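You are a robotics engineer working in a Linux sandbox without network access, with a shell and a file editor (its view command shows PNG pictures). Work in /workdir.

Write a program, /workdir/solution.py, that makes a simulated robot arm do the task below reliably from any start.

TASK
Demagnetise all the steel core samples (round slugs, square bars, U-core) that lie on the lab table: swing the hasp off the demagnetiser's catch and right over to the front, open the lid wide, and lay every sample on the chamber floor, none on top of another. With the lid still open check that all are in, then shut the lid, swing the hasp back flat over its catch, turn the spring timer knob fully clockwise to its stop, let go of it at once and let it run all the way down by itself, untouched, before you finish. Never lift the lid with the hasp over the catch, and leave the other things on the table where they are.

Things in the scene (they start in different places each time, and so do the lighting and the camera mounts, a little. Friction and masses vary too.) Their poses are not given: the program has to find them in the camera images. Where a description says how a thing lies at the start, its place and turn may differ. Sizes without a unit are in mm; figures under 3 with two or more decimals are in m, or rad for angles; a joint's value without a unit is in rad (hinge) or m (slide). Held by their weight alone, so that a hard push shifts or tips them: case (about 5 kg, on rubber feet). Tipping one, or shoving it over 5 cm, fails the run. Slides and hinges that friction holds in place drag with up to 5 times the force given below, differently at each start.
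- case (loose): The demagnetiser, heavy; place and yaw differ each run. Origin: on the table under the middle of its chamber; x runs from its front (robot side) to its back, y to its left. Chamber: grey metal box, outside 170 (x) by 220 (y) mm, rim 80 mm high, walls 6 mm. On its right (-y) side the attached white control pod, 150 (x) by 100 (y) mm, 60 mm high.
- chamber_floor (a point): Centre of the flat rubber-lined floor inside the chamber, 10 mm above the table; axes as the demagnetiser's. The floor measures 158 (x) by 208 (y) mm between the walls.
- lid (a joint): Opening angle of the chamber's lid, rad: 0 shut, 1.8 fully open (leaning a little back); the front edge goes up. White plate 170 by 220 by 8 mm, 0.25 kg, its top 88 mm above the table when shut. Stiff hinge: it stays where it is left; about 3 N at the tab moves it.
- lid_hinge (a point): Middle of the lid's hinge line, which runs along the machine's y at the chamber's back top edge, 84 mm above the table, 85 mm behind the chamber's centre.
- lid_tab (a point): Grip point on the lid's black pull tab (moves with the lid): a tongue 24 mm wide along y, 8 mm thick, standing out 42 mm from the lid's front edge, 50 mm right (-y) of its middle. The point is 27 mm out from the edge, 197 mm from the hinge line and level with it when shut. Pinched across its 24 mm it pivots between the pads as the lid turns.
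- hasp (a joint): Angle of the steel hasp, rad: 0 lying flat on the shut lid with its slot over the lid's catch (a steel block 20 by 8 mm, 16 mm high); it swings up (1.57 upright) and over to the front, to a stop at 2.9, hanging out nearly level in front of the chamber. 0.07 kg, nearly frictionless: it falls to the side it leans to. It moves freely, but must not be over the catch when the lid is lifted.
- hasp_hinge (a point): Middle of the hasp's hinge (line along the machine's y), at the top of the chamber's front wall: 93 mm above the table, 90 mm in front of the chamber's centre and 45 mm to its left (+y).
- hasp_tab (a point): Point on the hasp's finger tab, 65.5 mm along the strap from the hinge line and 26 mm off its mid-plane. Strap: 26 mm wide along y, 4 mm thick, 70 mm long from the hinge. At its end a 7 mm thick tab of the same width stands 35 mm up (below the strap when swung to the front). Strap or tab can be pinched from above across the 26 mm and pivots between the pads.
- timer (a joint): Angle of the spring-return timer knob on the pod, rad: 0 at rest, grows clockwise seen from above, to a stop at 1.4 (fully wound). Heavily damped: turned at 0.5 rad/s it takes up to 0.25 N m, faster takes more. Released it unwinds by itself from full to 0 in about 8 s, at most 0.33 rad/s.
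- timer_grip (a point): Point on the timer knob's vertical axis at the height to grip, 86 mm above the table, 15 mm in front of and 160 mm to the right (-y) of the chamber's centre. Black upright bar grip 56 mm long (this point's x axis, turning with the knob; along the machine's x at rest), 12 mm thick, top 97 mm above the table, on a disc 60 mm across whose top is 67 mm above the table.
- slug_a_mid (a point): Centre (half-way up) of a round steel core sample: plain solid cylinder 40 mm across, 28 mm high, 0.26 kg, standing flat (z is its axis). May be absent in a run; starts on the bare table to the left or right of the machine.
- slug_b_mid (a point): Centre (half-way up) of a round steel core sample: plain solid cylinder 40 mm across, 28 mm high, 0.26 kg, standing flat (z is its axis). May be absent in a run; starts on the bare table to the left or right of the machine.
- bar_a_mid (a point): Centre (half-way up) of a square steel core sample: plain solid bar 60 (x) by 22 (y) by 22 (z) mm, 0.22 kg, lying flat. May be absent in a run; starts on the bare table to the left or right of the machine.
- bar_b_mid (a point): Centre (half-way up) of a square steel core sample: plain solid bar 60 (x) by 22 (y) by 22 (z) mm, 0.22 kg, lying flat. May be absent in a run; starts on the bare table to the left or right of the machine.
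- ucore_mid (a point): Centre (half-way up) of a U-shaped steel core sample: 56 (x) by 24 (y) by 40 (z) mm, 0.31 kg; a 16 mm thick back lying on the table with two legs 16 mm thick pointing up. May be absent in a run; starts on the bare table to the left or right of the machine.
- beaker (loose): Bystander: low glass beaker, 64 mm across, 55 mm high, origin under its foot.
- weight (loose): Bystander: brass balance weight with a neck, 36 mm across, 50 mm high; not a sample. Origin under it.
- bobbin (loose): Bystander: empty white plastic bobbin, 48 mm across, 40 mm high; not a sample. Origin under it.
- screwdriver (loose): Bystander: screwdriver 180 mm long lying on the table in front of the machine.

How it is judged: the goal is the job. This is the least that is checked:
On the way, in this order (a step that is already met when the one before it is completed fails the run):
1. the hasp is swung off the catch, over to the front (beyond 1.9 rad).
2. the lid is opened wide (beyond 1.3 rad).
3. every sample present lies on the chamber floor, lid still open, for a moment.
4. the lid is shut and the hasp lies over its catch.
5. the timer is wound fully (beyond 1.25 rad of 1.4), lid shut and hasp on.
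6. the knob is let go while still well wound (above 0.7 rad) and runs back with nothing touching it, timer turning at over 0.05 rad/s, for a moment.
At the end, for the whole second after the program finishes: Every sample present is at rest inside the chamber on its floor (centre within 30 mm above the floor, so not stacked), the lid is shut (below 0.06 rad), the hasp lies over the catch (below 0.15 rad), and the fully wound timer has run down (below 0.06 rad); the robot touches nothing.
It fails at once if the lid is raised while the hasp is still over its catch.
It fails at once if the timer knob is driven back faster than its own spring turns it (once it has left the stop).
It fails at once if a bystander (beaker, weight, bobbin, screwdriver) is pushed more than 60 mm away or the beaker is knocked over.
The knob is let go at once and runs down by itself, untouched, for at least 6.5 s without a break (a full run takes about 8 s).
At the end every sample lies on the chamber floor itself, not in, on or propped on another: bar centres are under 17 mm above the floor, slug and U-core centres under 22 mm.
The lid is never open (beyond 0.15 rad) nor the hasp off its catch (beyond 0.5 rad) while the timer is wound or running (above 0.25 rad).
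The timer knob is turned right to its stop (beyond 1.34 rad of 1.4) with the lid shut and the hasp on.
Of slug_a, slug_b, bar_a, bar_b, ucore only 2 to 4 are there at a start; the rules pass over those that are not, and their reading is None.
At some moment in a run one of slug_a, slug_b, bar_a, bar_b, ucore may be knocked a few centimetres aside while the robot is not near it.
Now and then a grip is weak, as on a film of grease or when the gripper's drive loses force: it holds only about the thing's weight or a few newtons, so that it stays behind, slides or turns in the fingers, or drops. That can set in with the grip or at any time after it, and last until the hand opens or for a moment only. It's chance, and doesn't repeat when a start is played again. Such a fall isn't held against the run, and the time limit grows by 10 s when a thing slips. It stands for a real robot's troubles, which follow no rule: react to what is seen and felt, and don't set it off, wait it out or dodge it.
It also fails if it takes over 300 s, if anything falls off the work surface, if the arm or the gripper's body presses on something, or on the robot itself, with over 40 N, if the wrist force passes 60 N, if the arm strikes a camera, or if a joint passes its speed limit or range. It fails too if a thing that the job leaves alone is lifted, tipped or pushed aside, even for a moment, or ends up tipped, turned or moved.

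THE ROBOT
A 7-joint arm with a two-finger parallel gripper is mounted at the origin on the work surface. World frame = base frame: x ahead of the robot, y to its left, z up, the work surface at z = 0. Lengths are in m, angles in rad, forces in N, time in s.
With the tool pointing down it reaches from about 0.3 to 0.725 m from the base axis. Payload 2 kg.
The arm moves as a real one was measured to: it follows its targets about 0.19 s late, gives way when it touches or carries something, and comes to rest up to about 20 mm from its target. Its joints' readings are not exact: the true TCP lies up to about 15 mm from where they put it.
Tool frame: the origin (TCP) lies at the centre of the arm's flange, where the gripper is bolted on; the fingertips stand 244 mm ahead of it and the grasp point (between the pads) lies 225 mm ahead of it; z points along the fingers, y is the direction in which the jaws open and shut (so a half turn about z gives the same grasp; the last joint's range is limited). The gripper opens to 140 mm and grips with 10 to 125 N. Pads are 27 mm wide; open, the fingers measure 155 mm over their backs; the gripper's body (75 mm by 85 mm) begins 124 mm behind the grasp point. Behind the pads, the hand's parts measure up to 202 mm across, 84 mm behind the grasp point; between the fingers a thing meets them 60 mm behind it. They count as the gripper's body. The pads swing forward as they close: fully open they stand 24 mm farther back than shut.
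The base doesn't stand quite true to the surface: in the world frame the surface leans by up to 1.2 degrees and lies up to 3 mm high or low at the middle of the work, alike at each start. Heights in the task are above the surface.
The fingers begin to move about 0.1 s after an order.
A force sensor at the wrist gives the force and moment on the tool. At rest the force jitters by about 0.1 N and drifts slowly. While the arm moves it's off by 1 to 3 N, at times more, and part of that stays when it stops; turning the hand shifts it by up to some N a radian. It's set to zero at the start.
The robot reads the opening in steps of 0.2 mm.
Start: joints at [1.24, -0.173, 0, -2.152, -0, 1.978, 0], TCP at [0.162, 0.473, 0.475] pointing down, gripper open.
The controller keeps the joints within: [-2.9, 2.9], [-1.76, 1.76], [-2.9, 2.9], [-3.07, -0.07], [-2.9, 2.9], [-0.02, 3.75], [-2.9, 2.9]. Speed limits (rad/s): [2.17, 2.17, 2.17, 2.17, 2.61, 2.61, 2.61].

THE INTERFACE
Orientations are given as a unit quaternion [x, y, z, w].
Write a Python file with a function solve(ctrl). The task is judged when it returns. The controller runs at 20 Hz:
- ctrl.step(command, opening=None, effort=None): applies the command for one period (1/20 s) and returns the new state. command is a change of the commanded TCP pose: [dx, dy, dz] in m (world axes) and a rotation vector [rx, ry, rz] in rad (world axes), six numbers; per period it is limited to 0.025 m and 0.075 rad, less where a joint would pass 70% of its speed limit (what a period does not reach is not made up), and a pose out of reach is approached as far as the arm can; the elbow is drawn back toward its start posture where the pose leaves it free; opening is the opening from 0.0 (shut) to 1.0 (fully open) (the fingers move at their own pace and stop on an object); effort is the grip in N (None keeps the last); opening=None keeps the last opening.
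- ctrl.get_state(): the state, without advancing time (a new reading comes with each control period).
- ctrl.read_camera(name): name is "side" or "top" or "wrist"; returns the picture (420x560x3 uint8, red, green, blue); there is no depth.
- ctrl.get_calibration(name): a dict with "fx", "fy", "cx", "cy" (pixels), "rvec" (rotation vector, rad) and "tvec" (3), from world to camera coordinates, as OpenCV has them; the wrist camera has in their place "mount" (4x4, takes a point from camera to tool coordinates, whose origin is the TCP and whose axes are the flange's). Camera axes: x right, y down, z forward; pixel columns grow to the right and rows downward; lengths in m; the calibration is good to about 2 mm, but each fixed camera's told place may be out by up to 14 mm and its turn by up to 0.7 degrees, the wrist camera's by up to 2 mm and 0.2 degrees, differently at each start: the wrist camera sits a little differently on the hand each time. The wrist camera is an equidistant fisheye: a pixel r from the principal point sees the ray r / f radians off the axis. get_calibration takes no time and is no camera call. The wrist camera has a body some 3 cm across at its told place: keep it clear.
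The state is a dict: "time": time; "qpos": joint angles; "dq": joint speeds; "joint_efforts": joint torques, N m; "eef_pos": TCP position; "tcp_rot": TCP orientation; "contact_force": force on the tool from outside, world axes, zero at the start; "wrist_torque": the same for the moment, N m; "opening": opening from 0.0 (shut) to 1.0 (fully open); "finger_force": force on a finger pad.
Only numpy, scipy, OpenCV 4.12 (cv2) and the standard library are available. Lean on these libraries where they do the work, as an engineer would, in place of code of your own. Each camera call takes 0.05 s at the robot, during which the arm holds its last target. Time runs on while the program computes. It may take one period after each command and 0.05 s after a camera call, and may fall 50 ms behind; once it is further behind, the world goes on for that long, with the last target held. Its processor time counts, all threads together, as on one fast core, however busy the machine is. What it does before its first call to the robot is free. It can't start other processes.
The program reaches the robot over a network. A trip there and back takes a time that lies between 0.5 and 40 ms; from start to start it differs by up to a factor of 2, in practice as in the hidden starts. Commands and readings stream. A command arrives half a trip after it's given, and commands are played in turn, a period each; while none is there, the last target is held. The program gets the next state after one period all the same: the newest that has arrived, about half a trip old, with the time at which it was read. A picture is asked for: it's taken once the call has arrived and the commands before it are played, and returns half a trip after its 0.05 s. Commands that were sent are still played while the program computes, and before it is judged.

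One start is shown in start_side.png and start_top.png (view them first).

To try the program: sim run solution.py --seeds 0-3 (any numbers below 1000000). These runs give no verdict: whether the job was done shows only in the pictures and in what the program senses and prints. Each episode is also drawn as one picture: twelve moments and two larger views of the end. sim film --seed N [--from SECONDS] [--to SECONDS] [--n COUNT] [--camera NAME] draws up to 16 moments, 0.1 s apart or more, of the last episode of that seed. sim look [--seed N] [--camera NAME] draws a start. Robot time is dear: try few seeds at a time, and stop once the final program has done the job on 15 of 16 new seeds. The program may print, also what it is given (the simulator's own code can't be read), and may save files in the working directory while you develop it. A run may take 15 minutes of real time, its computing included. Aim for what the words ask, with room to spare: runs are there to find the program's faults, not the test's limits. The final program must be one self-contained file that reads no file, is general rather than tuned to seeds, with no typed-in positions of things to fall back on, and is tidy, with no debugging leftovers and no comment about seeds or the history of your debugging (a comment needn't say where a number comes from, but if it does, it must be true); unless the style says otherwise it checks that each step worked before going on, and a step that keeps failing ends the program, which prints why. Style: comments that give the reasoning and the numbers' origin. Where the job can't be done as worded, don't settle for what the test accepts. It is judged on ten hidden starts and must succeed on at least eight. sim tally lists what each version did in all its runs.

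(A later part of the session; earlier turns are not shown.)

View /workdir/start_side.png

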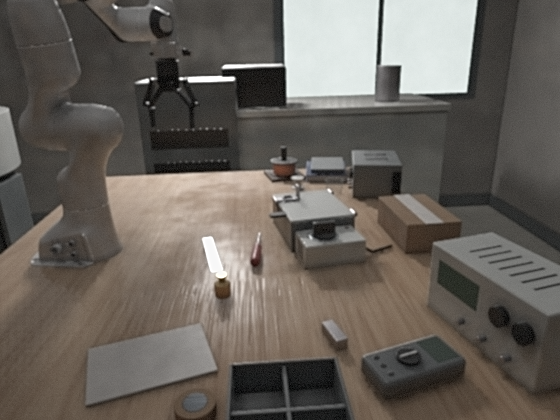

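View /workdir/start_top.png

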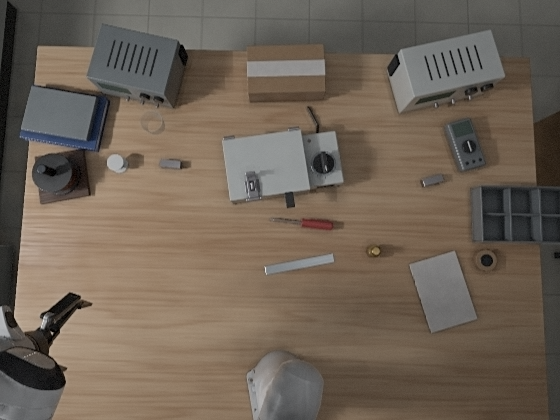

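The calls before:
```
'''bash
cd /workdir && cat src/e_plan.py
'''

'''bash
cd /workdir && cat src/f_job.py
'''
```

```text

# ----------------------------------------------------------------------------- clearances

# Samples are picked and placed with the hand leaning this much about its jaws' axis.  That
# takes the wrist 30 mm farther from the open lid, while the sample stays level.
SAMPLE_LEAN = 0.12


def hand_points(gap, lean=SAMPLE_LEAN):
    """Points on the outside of the hand at yaw 0, from the shut fingertips: the fingers,
    the body, the wrist and the camera on its bracket."""
    half, tip = gap / 2, tip_retreat(gap)
    # (half width in x, outer y, height), from `hand_parts`, then the body and the wrist.
    profile = np.array([(PAD_WIDTH / 2, half + PAD_THICK, tip),
                        (PAD_WIDTH / 2, half + PAD_THICK, tip + 0.058),
                        (0.014, half + 0.033, tip + 0.072), (0.020, 0.066, 0.143),
                        (0.040, 0.066, 0.150), (0.045, 0.050, 0.240), (0.050, 0.050, 0.300)])
    edge = along(*profile, step=0.012)[:, 0]
    edge = np.concatenate([profile, edge])
    camera = [(x, y, z) for x in (-0.095, -0.07) for y in (-0.02, 0.02) for z in (0.205, 0.245)]
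    # The Panda's last link has a wing just above the flange, out to 0.1 m on one diagonal.
    wing = [along((0.045, 0.01, z), (0.082, -0.035, z), (0.075, -0.075, z), (0.035, -0.082, z),
                  (-0.01, -0.045, z), step=0.012)[:, 0] for z in (0.246, 0.268, 0.290)]
    points = [edge * [sx, sy, 1] for sx in (-1, 1) for sy in (-1, 1)] + [camera] + wing
    return Rotation.from_euler("y", -lean).apply(np.concatenate(points))


def pad_points(gap):
    """The footprints of both leaning pads, up to the 40 mm height of what stands around."""
    across = np.linspace(-PAD_WIDTH / 2 - 0.04 * SAMPLE_LEAN, PAD_WIDTH / 2, 6)
    return np.array([(x, side * (gap / 2 + y), 0.0)
                     for side in (-1, 1) for x in across for y in (0, PAD_THICK)])


def machine_clearance(points, lid_angle, inside):
    """Distance of points in the machine's frame from the open machine, with the hand either
    inside the chamber or outside it."""
    x, y, z = np.moveaxis(points, -1, 0)

    def below(level, top):      # a thing that stands up to `top`, at this level distance
        return np.where(z > top, np.hypot(np.maximum(level, 0), z - top), level)

    # The lid and its tab, thickened on the outer side so that no point can lie beyond them.
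    c, s = np.cos(lid_angle), np.sin(lid_angle)
    dx, dz = x - LID.hinge[0], z - LID.hinge[2]
    out, through = s * dz - c * dx, s * dx + c * dz
    face_on = np.minimum(outline_distance(out - 0.085, y, 0.170, 2 * HALF_Y),
                         outline_distance(out - 0.191, y + 0.050, 0.042, 0.024))
    lid = np.maximum(face_on, np.maximum(-0.004 - through, through - 0.06))
    if inside:
        return np.minimum(lid, below(np.minimum(INNER_X - abs(x), INNER_Y - abs(y)), RIM))
    return np.minimum.reduce([
        lid, below(outline_distance(x, y, 2 * HALF_X, 2 * HALF_Y), RIM),
        below(outline_distance(x, y + 0.160, 2 * POD_HALF_X, 0.100), POD_TOP),
        below(np.hypot(x - KNOB[0], y - KNOB[1]) - 0.030, KNOB_TOP),
        below(outline_distance(x + 0.125, y - HASP.hinge[1], 0.085, 0.045), 0.115)])


class Clutter:
    """Level distance to whatever is not bare wood around a sample, from a view above it."""

    CELL, SPAN = 0.002, 0.13

    def __init__(self, view, target):
        # Grey things, the faintly grey glass beaker, things warmer than wood (brass) and
        # things of another hue (red, dark brown).  Shadows change neither measure.  The
        # thresholds lie well above the wood grain's own contrast.
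        red, green, blue = cv2.split(np.log(cv2.GaussianBlur(view.image, (0, 0), 1.5) + 8.0))
        hue = red + blue - 2 * green
        warmth = cv2.GaussianBlur(view.warmth, (0, 0), 1.0)
        nearby = cv2.medianBlur(np.uint8(np.clip(warmth * 250, 0, 255)), 61) / 250
        wood = np.median(warmth[view.free > 0])
        odd = ((warmth < 0.55 * wood) | (warmth < nearby - 0.07) | (warmth > wood + 0.25)
               | (abs(hue - np.median(hue[view.free > 0])) > 0.12))
        odd = np.float32(odd) * view.free
        self.corner = target.foot[:2] - self.SPAN
        ranges = [(c, c + 2 * self.SPAN) for c in self.corner]
        taken = False
        for height in (0.020, 0.045):       # the tops of low things and of tall things
            grid = plan_grid(*ranges, target.foot[2] + height, self.CELL)
            rays = (grid - view.pose.origin).reshape(-1, 3)
            own = target.face_distance(view.pose.origin, rays).reshape(grid.shape[:2]) < 0.006
            taken = taken | (sample(odd, view.project(grid)) > 0.5) & ~own
        self.map = cv2.distanceTransform(np.uint8(~taken), cv2.DIST_L2, 5) * self.CELL

    def distance(self, points):
        return sample(self.map, ((points[..., :2] - self.corner) / self.CELL)[..., ::-1])


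@dataclass
class Grasp:
    yaw: float
    shift: float            # of the pads from the sample's middle, across the jaws' direction
    width: float            # of the sample between the pads
    gap: float              # opening on the way down
    clearance: float = 0.0

    def tip(self, foot, yaw):
        """Where the (shut) fingertips are when the sample stands at `foot`.  They end 5 mm
        above the surface, which leaves 17 mm of pad on the lowest sample; the 1 mm
        centres that part of the leaning pads."""
        return foot + turn(yaw).apply([self.shift + 0.001, 0.0, 0.005 - tip_retreat(self.width)])


def plan_grasp(thing, machine, lid_angle, distance_to_others, failed_yaws):
    """The grasp with most room around the hand.  Given room, a bar is taken across its short
    side and a U-core by its legs, where the pads hold it above its centre of mass.
    A direction in which the fingers have already run into something comes last."""
    shape, bearing = thing.shape, np.arctan2(thing.foot[1], thing.foot[0])
    preferred = shape.length if shape.kind == "U-core" and not shape.fallen else shape.width
    if shape.round:
        ways = [(yaw, shape.width, 0.0) for yaw in np.arange(0, 2 * np.pi, np.pi / 12)]
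    else:
        # A slug on its side is only gripped by its flat ends.
        quarters = (0, 2) if shape.kind == "slug" else range(4)
        ways = [(thing.yaw + k * np.pi / 2, shape.length if k % 2 else shape.width, shift)
                for k in quarters for shift in (0.0, -0.006, 0.006)]
    rated = []
    for direction, width, shift in ways:
        yaw = bearing + wrap(direction - bearing)
        if abs(yaw - bearing) > 2.2:        # the last joint ends at 2.9 rad
            continue
        for spare in (0.010, 0.006):        # between each pad and the sample
            grasp = Grasp(yaw, shift, width, width + 2 * spare)
            hand = Pose(grasp.tip(thing.foot, yaw), turn(yaw))
            body = machine.local(hand.world(hand_points(grasp.gap)))
            grasp.clearance = min(distance_to_others(hand.world(pad_points(grasp.gap))).min(),
                                  machine_clearance(body, lid_angle, inside=False).min())
            # The knuckles pass over low things, but had better not have to.
            overhang = distance_to_others(hand.world(pad_points(grasp.gap + 0.05))).min()
            # Everything is counted in metres of clearance; more than 18 mm is no better.
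            merit = (min(grasp.clearance, 0.018) + 0.4 * spare + 0.25 * min(overhang, 0.02)
                     - 0.008 * (width != preferred) - 1.1 * abs(shift)
                     - 0.001 * abs(yaw - machine.yaw)
                     - 0.02 * sum(abs(wrap(yaw - failed, np.pi)) < 0.5 for failed in failed_yaws))
            rated.append((merit, grasp))
    return max(rated, key=lambda pair: pair[0])[1]


RELEASE_SPARE = 0.005       # how far each pad draws back to let go inside the chamber


def plan_place(thing, grasp, machine, lid_angle, placed, entry):
    """Where to set a held sample down: (the sample as it will lie, hand yaw, clearance).

    Any place with 11 mm of room for the sample and the opening fingers will do.  Of those
    a corner leaves the most floor for the rest, and one far from the `entry` over the rim
    means that later samples are not carried over earlier ones.
    """
    spots = plan_grid((-0.06, 0.061), (-0.08, 0.081), FLOOR, 0.004).reshape(-1, 1, 3)
    gap, shape = grasp.width + 2 * RELEASE_SPARE, thing.shape
    if shape.round:
        angles = np.linspace(0, 2 * np.pi, 16, endpoint=False)
        rim = np.c_[np.cos(angles), np.sin(angles), 0 * angles] * shape.length / 2
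    else:
        x, y = shape.length / 2, shape.width / 2
        rim = np.concatenate([rectangle(-x, x, -y, y, 0.0, 0.01)[:, 0],
                              [(x, y, 0), (x, -y, 0), (-x, y, 0), (-x, -y, 0)]])
    rim = turn(thing.yaw - grasp.yaw).apply(rim)
    tip = grasp.tip(np.zeros(3), 0.0)
    body = np.concatenate([hand_points(gap) + tip, rim])
    footprint = np.concatenate([pad_points(gap) + tip, rim])
    best = (-np.inf, None)
    for yaw in (0.0, -0.4, 0.4, -np.pi / 2, np.pi / 2):
        clearance = machine_clearance(spots + turn(yaw).apply(body), lid_angle, True).min(axis=1)
        low = machine.world(spots + turn(yaw).apply(footprint))
        for other in placed:
            clearance = np.minimum(clearance, other.distance(low).min(axis=1))
        merit = (np.minimum(clearance, 0.011) + 0.015 * abs(spots[:, 0, :2]).sum(axis=1)
                 + 0.01 * np.linalg.norm(spots[:, 0, :2] - entry, axis=1) - 0.002 * abs(yaw))
        index = merit.argmax()
        if merit[index] > best[0]:
            hand_yaw = machine.yaw + yaw
            lying = Thing(shape, machine.world(spots[index, 0]), hand_yaw + thing.yaw - grasp.yaw)
            best = (merit[index], (lying, hand_yaw, clearance[index]))
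    return best[1]
```

```text

# ----------------------------------------------------------------------------- the job

TRIES = 4
LID_OPEN = 1.78             # out of the wrist's way, but not pressed against the stop
CARRY = 0.135               # fingertip height that takes a sagging sample over the 80 mm rim
STIFFEST_HINGE = 15.0       # N at the lid's tab: five times the nominal 3 N
WIND_STOP = 1.4


class Job:
    def __init__(self, ctrl):
        self.arm = Arm(ctrl)
        self.machine = None
        self.lid_angle = 0.0
        self.placed = []            # samples seen lying on the chamber floor
        self.heap = None            # other steel seen in the chamber
        self.loaded = 0             # samples known to have gone in
        self.mishap = None          # where a sample last left the hand above the chamber floor
        self.dropped = set()        # kinds of sample that may have fallen over
        self.misses = []            # (place, yaw) of grasps that did not get round a sample
        self.at_start = []          # per side: the first evidence and the samples in it

    def report(self, text):
        print(f"{self.arm.time:5.1f} s  {text}")

    def run(self):
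        self.machine = spot_machine(self.arm.look("top"))
        left_views = self.survey(+1)        # the arm starts on the left
        self.measure_machine()
        self.set_hasp(shut=False)
        self.set_lid(shut=False)
        self.load_samples(left_views)
        self.set_lid(shut=True)
        self.set_hasp(shut=True)
        self.run_timer()

    # --- getting about

    def over(self, x, y, z, lean=0.0):
        """A goal given in the machine's frame, the hand square to the machine."""
        return goal_at(self.machine.world([x, y, z]), self.machine.yaw, lean)

    def room_at(self, goal):
        """The hand's distance from the machine at a goal."""
        gap = max(self.arm.gap, self.arm.opening * STROKE)
        points = self.machine.local(Pose(goal[:3], turn(goal[3])).world(hand_points(gap, goal[4])))
        return machine_clearance(points, self.lid_angle, inside=False).min()

    def travel(self, *goals, speed=0.27):
        """Move through the goals, round the front of the open lid where it is in the way."""
        path = [self.arm.goal]
        for goal in goals:
            rooms = [self.room_at(g) for g in np.linspace(path[-1], goal, 25)]
            if min(rooms) < min(0.025, rooms[0] - 0.002, rooms[-1] - 0.002):
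                ends = self.machine.local([path[-1][:3], goal[:3]])
                height = max(CARRY, *ends[:, 2])
                for (x, y, _), end in zip(ends, (path[-1], goal)):
                    path.append(np.r_[self.machine.world([min(x, -0.06), y, height]), end[3:]])
            path.append(goal)
        self.arm.move(*path[1:], speed=speed)

    def look_from(self, goal):
        self.travel(goal)
        return self.arm.look()

    # --- the machine's pose

    def measure_machine(self):
        """From over the lid the camera sees its outline and none of the walls below it."""
        for _ in range(TRIES):
            first = self.look_from(self.over(0.07, 0.04, 0.21))
            self.machine = fit_edges([first], fit_level(first, self.machine, 0.045), SHUT_EDGES)
            second = self.look_from(self.over(0.05, -0.07, 0.17))
            self.machine = fit_edges([first, second], self.machine, SHUT_EDGES, (4, 3, 2))
            if edge_score([first, second], self.machine, SHUT_EDGES) > 0.65:
                return self.report(f"machine at {self.machine.origin.round(3)}, "
                                   f"yaw {self.machine.yaw:.2f}")
        raise Failure("the wrist camera cannot make out the machine's outline")

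    def follow_machine(self, view, edges):
        """Catch the little that the loose case may have shifted."""
        shifted = fit_edges([view], self.machine, edges, (4, 3, 2), slide_only=True)
        if DEBUG and np.linalg.norm(shifted.origin-self.machine.origin)>.002: print('   SHIFT',shifted.origin-self.machine.origin) #DBG
        self.machine = max(self.machine, shifted, key=lambda pose: edge_score([view], pose, edges, 0))

    # --- hasp and lid

    def pinch(self, flap, angle):
        """Take hold of a flap from above."""
        arm, tip = self.arm, flap.tip_for(self.machine, angle)
        arm.set_gap(flap.width + 0.026)
        above = goal_at(tip + 0.05 * UP, self.machine.yaw, flap.lean)
        arm.move(np.r_[above[:2], max(above[2], arm.goal[2]), above[3:]], above)
        arm.settle(0.003)
        landed = arm.lower(tip[2], speed=0.06)
        return not landed and arm.grip(flap.width, flap.effort)

    def swing(self, flap, target, press=False):
        """Lead a pinched flap along its arc; True if it got there.

        The integrator pushes along the arc, through the hinge's friction.  Across the arc
        the hand gives way, which absorbs the error in the hinge's place.  With `press` the
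        target lies beyond a stop, and arriving means feeling that stop.
        """
        arm, machine = self.arm, self.machine
        start, free = flap.angle_of(machine, arm.tip), arm.force
        radius, way = np.linalg.norm(flap.pinch), np.sign(target - start)
        angle, drags = start, deque([STIFFEST_HINGE], maxlen=20)
        for tick in range(round(20 / DT)):
            left = abs(target - angle) * radius
            # Up to 0.08 m/s, easing in over 0.5 s and out to a touch at 0.015 m/s.
            speed = min(0.08, 0.008 * (tick + 1), 0.015 + 1.2 * max(left - 0.022 * press, 0))
            angle += way * min(left, speed * DT) / radius
            tip = flap.tip_for(machine, angle)
            ahead = flap.tip_for(machine, angle + way * 0.001) - tip
            ahead /= np.linalg.norm(ahead)
            load = arm.force - free
            drag = -load @ ahead
            across = load + drag * ahead
            arm.trim += GIVE * (across - limited(across, 2.0))      # 2 N: the sensor's error
            arm.step(goal_at(tip, machine.yaw, flap.lean), np.outer(ahead, ahead))
            reached = flap.angle_of(machine, arm.tip)
            if DEBUG and tick%24==12: print('     %.2f %.2f %.1f'%(angle,reached,drag),across.round(1),(arm.trim*1e3).round(),round(arm.gap*1e3,1)) #DBG
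            if reached > 0.15:
                drags.append(drag)
            elif press and drag > np.median(drags) + 5.0:
                if DEBUG: print('     pressed',reached,drag) #DBG
                arrived = True
                break
            arrived = way * (target - reached) * radius < 0.002
            if arrived or np.linalg.norm(load) > STIFFEST_HINGE + 12.0:     # something is caught
                arrived = arrived and not press
                break
        arm.stop_here()
        arm.relax(free)
        return arrived

    def move_flap(self, flap, angle, target, press=False):
        """Pinch, swing and let go; returns whether that felt right."""
        arm = self.arm
        try:
            done = self.pinch(flap, angle) and self.swing(flap, target, press)
        except Slipped:
            self.report(f"the {flap.name} slipped out of the fingers")
            arm.stop_here()
            done = False
        arm.release(flap.width + 0.026)
        return done

    def set_hasp(self, shut):
        """The hasp falls to the side it leans to, so it is either flat or at its stop."""
        for _ in range(TRIES):
            # Let go just short of the end: it settles the rest of the way by itself.
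            self.move_flap(HASP, HASP.stop if shut else 0.0, 0.08 if shut else HASP.stop - 0.1)
            self.arm.rise(self.machine.origin[2] + 0.18)
            self.arm.set_gap(STROKE)
            view = self.look_from(self.over(0.02, 0.0, 0.18))
            self.follow_machine(view, SHUT_EDGES)
            flat, front = (edge_score([view], HASP.frame(self.machine, angle), HASP.edges, 2)
                           for angle in (0.0, HASP.stop))
            if DEBUG: print('   hasp',flat,front,HASP.seen_angle([view],self.machine)) #DBG
            if (flat > front + 0.15) if shut else (front > flat + 0.15):
                return self.report("hasp is " + ("over its catch" if shut else "off, at the front"))
        raise Failure("the hasp will not " + ("go back on" if shut else "come off"))

    def set_lid(self, shut):
        for _ in range(TRIES):
            # Aiming 0.13 rad (26 mm) beyond shut allows for creep, so the rim is felt.
            felt = self.move_flap(LID, self.lid_angle, -0.13 if shut else LID_OPEN, shut)
            # Look from above the whole sweep of the tab, which is 0.30 m high.
            self.arm.rise(self.machine.origin[2] + 0.33)
            self.arm.set_gap(STROKE)
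            self.arm.move(self.over(0.09, -0.02, 0.33, LID.lean))
            self.lid_angle = LID.seen_angle([self.arm.look()], self.machine)[0]
            if DEBUG: print('   lid',felt,self.lid_angle) #DBG
            if self.lid_angle < 0.13:       # from above, this little cannot be told from shut
                self.lid_angle = 0.0
            if (felt and self.lid_angle == 0) if shut else self.lid_angle > 1.64:
                return self.report(f"lid is at {self.lid_angle:.2f} rad")
        raise Failure("the lid will not " + ("shut" if shut else "open wide"))

    # --- samples

    def shapes(self):
        return [s for s in SHAPES if not s.fallen or s.kind in self.dropped]

    def survey(self, side):
        """Two views that cover the reachable table to the left of the machine
        (+1), to its right (-1) or in front of it (0).  The wide-open hand keeps 50 mm from
        the side of the open lid."""
        if side:
            y = side * max(0.33, side * self.machine.origin[1] + 0.27)
            places = [(0.48, y + side * 0.04, 0.24), (0.62, y, 0.24)]
        else:
            places = [self.machine.world([-0.08, y, 0.24]) for y in (-0.11, 0.01)]
        places.sort(key=lambda place: np.linalg.norm(place - self.arm.goal[:3]))
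        self.arm.set_gap(STROKE)
        return [self.look_from(goal_at(place, 0.0, SAMPLE_LEAN)) for place in places]

    def is_sample(self, thing):
        """Clutter can resemble a fallen sample (a corner of the multimeter does).  It gives
        itself away by having been there before anything fell."""
        if DEBUG: print('   table',thing.shape.kind,thing.shape.fallen,thing.foot.round(3),round(thing.yaw,2),round(float(thing.match),2)) #DBG
        if not thing.shape.fallen:
            return thing.shape.kind != NO_SAMPLE
        return not any(fit_thing(evidence, thing, 0.006).match > 0.6
                       and all(first.distance(thing.foot) > 0.015 for first in samples)
                       for evidence, samples in self.at_start)

    def samples_in(self, views, first=False):
        """The samples on the table under these views.  True ones match by about 0.9."""
        centre = np.mean([view.pose.origin for view in views], axis=0)
        centre += [0.03, 0.0, self.machine.origin[2] - centre[2]]   # the camera looks outward
        evidence = [table_evidence(view, self.machine) for view in views]
        samples = list(filter(self.is_sample,
                              find_things(evidence, centre, 0.32, self.shapes(), 0.7)))
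        if first:
            self.at_start.append((evidence, samples))
        return samples

    def look_in_chamber(self):
        holding = self.arm.held is not None
        if not holding:
            self.arm.set_gap(STROKE)
        # Leaning lets the camera see the back of the floor past a sample in the hand.
        view = self.look_from(self.over(0.045, 0.0, 0.19, lean=0.22 * holding))
        self.follow_machine(view, OPEN_EDGES)
        evidence = chamber_evidence(view, self.machine)
        # Nothing but samples can be in there, so a poorer match will do.
        shapes = [s for s in self.shapes() if s.kind != NO_SAMPLE]
        things = find_things([evidence], self.machine.world([0, 0, FLOOR]), 0.11, shapes,
                             least_match=0.5, in_chamber=True)
        self.placed = [thing for thing in things if is_down(thing, self.machine)]
        self.heap = find_heap(evidence, self.machine, things)
        self.loaded = max(self.loaded, len(self.placed))
        if DEBUG: print('   chamber',[(t.shape.kind,t.shape.fallen,self.machine.local(t.foot).round(3),round(float(t.match),2)) for t in things],self.heap and ('HEAP',self.machine.local(self.heap.foot))) #DBG

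    def find_again(self, thing, view, radius):
        """The nearest sample of this one's kind in a new view, or None.  The table's height
        is kept: that came from two views, and one view tells it poorly."""
        evidence = [table_evidence(view, self.machine)]
        shapes = [s for s in self.shapes() if s.kind in (thing.shape.kind, NO_SAMPLE)]
        near = list(filter(self.is_sample, find_things(evidence, thing.foot, radius, shapes, 0.7)))
        if not near:
            return None
        found = min(near, key=lambda t: np.linalg.norm(t.foot - thing.foot))
        found.foot[2] = thing.foot[2]
        return fit_thing(evidence, found, height_doubt=0.0001)

    def approach(self, thing, least_room):
        """Bring the open hand over a sample: (the sample as now seen, its grasp), or None if
        it is not there or is too hemmed in."""
        arm, square = self.arm, turn(self.machine.yaw)
        arm.set_gap(0.09)
        # First the camera goes nearly over it, to see what is next to it.
        goal = goal_at(thing.foot + square.apply([0.04, 0.0, 0.15]), self.machine.yaw)
        while self.room_at(goal) < 0.025 or np.hypot(*goal[:2]) > 0.75:
            goal[:3] += square.apply([-0.01, 0.0, 0.0])
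        view = self.look_from(goal)
        thing = self.find_again(thing, view, radius=0.12)       # it may have been knocked aside
        if thing is None:
            return None
        failed_yaws = [yaw for place, yaw in self.misses if thing.distance(place) < 0]
        grasp = plan_grasp(thing, self.machine, self.lid_angle, Clutter(view, thing).distance,
                           failed_yaws)
        if DEBUG: print('    grasp',np.array([grasp.yaw,grasp.shift,grasp.width,grasp.gap,grasp.clearance])) #DBG
        if grasp.clearance < least_room:
            return None
        # Then it is measured once more with the hand turned as it will grip.
        arm.set_gap(grasp.gap)
        self.travel(goal_at(grasp.tip(thing.foot, grasp.yaw) + 0.11 * UP, grasp.yaw, SAMPLE_LEAN))
        arm.settle(0.004, patience=0.8)
        closer = self.find_again(thing, arm.look(), radius=0.02)
        if closer is None:
            return None
        if not thing.shape.round:
            grasp.yaw += wrap(closer.yaw - thing.yaw, np.pi / 2)
        return closer, grasp

    def pick(self, thing, grasp):
        """Go down on a sample and grip it; False if the fingers did not get round it."""
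        arm, tip = self.arm, grasp.tip(thing.foot, grasp.yaw)
        arm.set_gap(grasp.gap)
        self.travel(goal_at(np.r_[tip[:2], arm.goal[2]], grasp.yaw, SAMPLE_LEAN))
        arm.settle(0.002, patience=1.0)
        if TOUCH: #DBG
            arm.lower(tip[2]+.004,.07);r=arm.lower(tip[2]-.015,.015,3.5);print('   TOUCH',r,(arm.tip[2]+tip_retreat(arm.gap)-thing.foot[2])*1e3) #DBG
            arm.rise(arm.tip[2]+.004,.05);arm.settle(.002,1) #DBG
        if not TOUCH and \
           arm.lower(tip[2], speed=0.07):
            if DEBUG: print('   touched in pick',(arm.tip[2]-tip[2])*1e3) #DBG
            if arm.tip[2] > tip[2] + 0.010:     # not the table: a finger is on top of something
                return False
            arm.rise(arm.tip[2] + 0.003)
            arm.settle(0.002, patience=1.0)
        # 50 N on each pad is over ten times the heaviest sample's weight.
        return arm.grip(grasp.width, 50.0)

    def lift_clear(self):
        """Straight up, gently while the fingers are still next to things."""
        self.arm.rise(self.arm.goal[2] + 0.03, speed=0.08)
        self.arm.rise(self.machine.origin[2] + CARRY)

    def route_in(self, thing):
        """Waypoints (machine's frame) to the chamber; the last is where the rim is crossed."""
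        x, y, _ = self.machine.local(thing.foot)
        if y > HALF_Y and x > -0.2:     # over the left wall
            return [(-0.02, HALF_Y, CARRY)]
        # Round the pod and its knob, and in between them and the hasp.
        return [(-0.135, y, CARRY), (-0.135, -0.035, CARRY), (-HALF_X, -0.035, CARRY)]

    def set_down(self, thing, grasp):
        """Carry the sample in hand into the chamber and stand it on the floor."""
        arm, machine = self.arm, self.machine
        route = self.route_in(thing)
        entry = np.array(route[-1][:2])
        for attempt in range(2):
            # Unexplained brightness is only a sheen unless a sample is unaccounted for.
            taken = self.placed + ([self.heap] if self.heap and len(self.placed) < self.loaded else [])
            lying, yaw, room = plan_place(thing, grasp, machine, self.lid_angle, taken, entry)
            if DEBUG: print('   place',machine.local(lying.foot).round(3),round(yaw-machine.yaw,2),round(room,4)) #DBG
            tip = grasp.tip(lying.foot, yaw)
            self.lift_clear()
            places = [*map(machine.world, route), np.r_[tip[:2], machine.origin[2] + CARRY]]
            self.travel(*[goal_at(place, yaw, SAMPLE_LEAN) for place in places], speed=0.25)
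            arm.settle(0.003)
            # Its weight leaving the hand (2 to 3 N) and a light push tell that it stands.
            if not arm.lower(tip[2] + 0.014, speed=0.08):
                arm.lower(tip[2] - 0.010, speed=0.025)
            if DEBUG: print('   down',(arm.tip-tip)*1e3) #DBG
            if arm.tip[2] < tip[2] + 0.014:
                break
            if attempt:
                self.mishap = arm.tip
                break
            # Early contact: either another sample has been knocked into this place, or this
            # one has slid down in the fingers.  After a fresh look only the latter is left.
            self.report("felt something above the floor; looking again")
            self.lift_clear()
            self.look_in_chamber()
            route = []
        arm.release(grasp.width + 2 * RELEASE_SPARE)
        self.loaded += 1

    def transfer(self, thing, grasp):
        """Move a sample to a free place in the chamber.  Returns None if that is where it
        ended up, else a guess of where it is now."""
        arm, left_at = self.arm, None
        try:
            if self.pick(thing, grasp):
                self.set_down(thing, grasp)
                self.report(f"set down a {thing.shape.kind}")
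            else:
                self.report(f"missed the {thing.shape.kind}")
                self.misses.append((thing.foot, grasp.yaw))
                arm.release(grasp.gap)
                left_at = thing
        except Slipped:
            arm.stop_here()
            x, y, z = self.machine.local(arm.tip)
            self.report(f"the {thing.shape.kind} slipped out at {x:.2f}, {y:.2f}, {z:.2f} "
                        "from the machine")
            self.dropped.add(thing.shape.kind)
            if abs(x) > HALF_X or abs(y) > HALF_Y:
                left_at = Thing(thing.shape, np.r_[arm.tip[:2], thing.foot[2]], thing.yaw)
            else:
                self.mishap = arm.tip
        self.lift_clear()
        if np.linalg.norm(self.machine.local(arm.tip)[:2]) < 0.2:   # it may have gone in
            self.look_in_chamber()
        return left_at

    def fetch(self, thing, least_room):
        for _ in range(3):
            found = self.approach(thing, least_room)
            thing = self.transfer(*found) if found else None
            if thing is None:
                return

    def suspect(self):
        """Where a missing sample may lie on another: a heap, or else whatever is seen where
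        one was lost, for a bar across a slug looks much like a U-core.  None if neither."""
        if self.heap is None and self.mishap is not None:
            return min(self.placed, key=lambda thing: thing.distance(self.mishap), default=None)
        return self.heap

    def break_up(self, heap):
        """Press the shut fingertips lightly on a heap and draw them toward the freest floor.
        The rubber pads grip better than steel on steel, so the top sample comes along and
        drops off; one that stands on end topples."""
        self.report("a sample may not be lying flat on the floor; drawing it aside")
        self.dropped = {shape.kind for shape in SHAPES}
        arm, machine = self.arm, self.machine
        spots = machine.world(plan_grid((-0.04, 0.041), (-0.06, 0.061), FLOOR, 0.01).reshape(-1, 3))
        room = np.min([thing.distance(spots) for thing in self.placed + [heap]], axis=0)
        target = spots[np.argmax(np.minimum(room, 0.04) - 0.1 * heap.distance(spots))]
        start = np.clip(machine.local(heap.foot)[:2], [-0.055, -0.08], [0.055, 0.08])
        arm.release(0.0)
        self.travel(self.over(*start, CARRY, SAMPLE_LEAN))
        arm.settle(0.003)
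        if arm.lower(target[2] + 0.012):
            goal, free_height = arm.goal.copy(), np.diag([1.0, 1.0, 0.0])
            while np.linalg.norm(target[:2] - goal[:2]) > 0.001 and np.linalg.norm(arm.force) < 15:
                goal[:2] += limited(target[:2] - goal[:2], 0.04 * DT)
                arm.step(goal, free_height)
            arm.wait(0.4)
            arm.stop_here()
        self.lift_clear()
        self.look_in_chamber()

    def load_samples(self, left_views):
        """Load what is on the table, then look at the table and the chamber again, until the
        table is clear and as many are in as were ever counted."""
        self.look_in_chamber()
        waiting = (self.samples_in(self.survey(-1), first=True)
                   + self.samples_in(left_views, first=True))
        total = len(waiting)
        for attempt in range(TRIES):
            for thing in waiting:
                # A hemmed-in sample waits for the next round, when its neighbours are gone.
                self.fetch(thing, least_room=0.004 if attempt == 0 else -0.002)
            waiting = self.samples_in(self.survey(+1)) + self.samples_in(self.survey(-1))
            self.look_in_chamber()
            total = max(total, len(waiting) + self.loaded)
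            if not waiting and self.loaded < total:     # one is lost: did it fall in front?
                waiting = self.samples_in(self.survey(0))
            for _ in range(2):
                if len(waiting) + len(self.placed) < total and self.suspect():
                    self.break_up(self.suspect())
            if not waiting and len(self.placed) >= total > 0:
                return self.report(f"the table is clear and all {total} samples are in")
        raise Failure(f"of {total} samples, {len(self.placed)} are seen on the chamber floor "
                      f"and {len(waiting)} on the table")

    # --- timer

    def wind(self):
        """Turn the gripped knob clockwise; True if its stop was felt where it should be."""
        arm = self.arm
        start, goal = arm.yaw, arm.goal.copy()
        free = arm.state["wrist_torque"][2]
        for _ in range(round(8 / DT)):
            # 0.5 rad/s takes 0.25 N m at most.  Slow down so as to meet the stop softly.
            goal[3] -= DT * (0.5 if start - goal[3] < WIND_STOP - 0.1 else 0.15)
            arm.step(goal, np.zeros((3, 3)), trim_turn=False)
            turned, torque = wrap(start - arm.yaw), arm.state["wrist_torque"][2] - free
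            if DEBUG and (torque>.6 or _%30==0): print('     %.3f %.3f %.2f %.1f'%(start-goal[3],turned,torque,arm.gap*1e3),arm.force.round(1)) #DBG
            if torque > 0.6:
                return turned > WIND_STOP - 0.06
            if turned > WIND_STOP + 0.15:
                break
        return False

    def run_timer(self):
        arm = self.arm
        for _ in range(TRIES):
            view = self.look_from(self.over(0.05, -0.09, 0.17))
            self.follow_machine(view, SHUT_EDGES)
            yaw = self.machine.yaw
            # The fingertips go 9 mm above the disc: 21 mm of the bar lies between the pads.
            tip = self.machine.world(KNOB + 0.076 * UP)
            arm.set_gap(0.040)
            arm.move(goal_at(tip + 0.09 * UP, yaw), goal_at(tip + 0.05 * UP, yaw))
            arm.settle(0.002)
            try:
                wound = not arm.lower(tip[2], speed=0.06) and arm.grip(0.012, 60.0) and self.wind()
            except Slipped:
                wound = False
            # At 70 mm the pads are outside the circle that the 56 mm bar sweeps.
            released = arm.time
            arm.held = None
            arm.set_gap(0.070)
            while arm.gap < 0.035 and arm.time < released + 2:
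                arm.wait(DT)
            arm.rise(tip[2] + 0.07)
            first = knob_angle(arm.look(), self.machine)
            if DEBUG: print('   knob',wound,first,arm.time-released) #DBG
            # It runs back at 0.33 rad/s at most.
            wound = wound and first > WIND_STOP - 0.1 - 0.33 * (arm.time - released)
            self.await_timer(released)
            if wound:
                return self.report("timer was wound to its stop and has run down")
            self.report("the timer did not reach its stop")
        raise Failure("the timer cannot be wound to its stop")

    def await_timer(self, released):
        """Watch from above until the knob is back at rest; a full run takes about 8 s."""
        self.travel(self.over(0.045, KNOB[1], 0.17))
        before = WIND_STOP
        while self.arm.time < released + 25:
            angle = knob_angle(self.arm.look(), self.machine)
            if DEBUG: print('     knob %.2f %.1f'%(angle,self.arm.time-released)) #DBG
            # The reading can be 0.1 rad out, so rest is told by the pointer standing still.
            if angle < 0.25 and angle > before - 0.01 and self.arm.time > released + 8:
                return self.arm.wait(0.5)
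            before = angle
            self.arm.wait(0.8)
        raise Failure("the timer does not run down")


def solve(ctrl):
    job = Job(ctrl)
    try:
        job.run()
    except (Failure, Blocked) as error:
        job.report(f"stopped: {error}")
```

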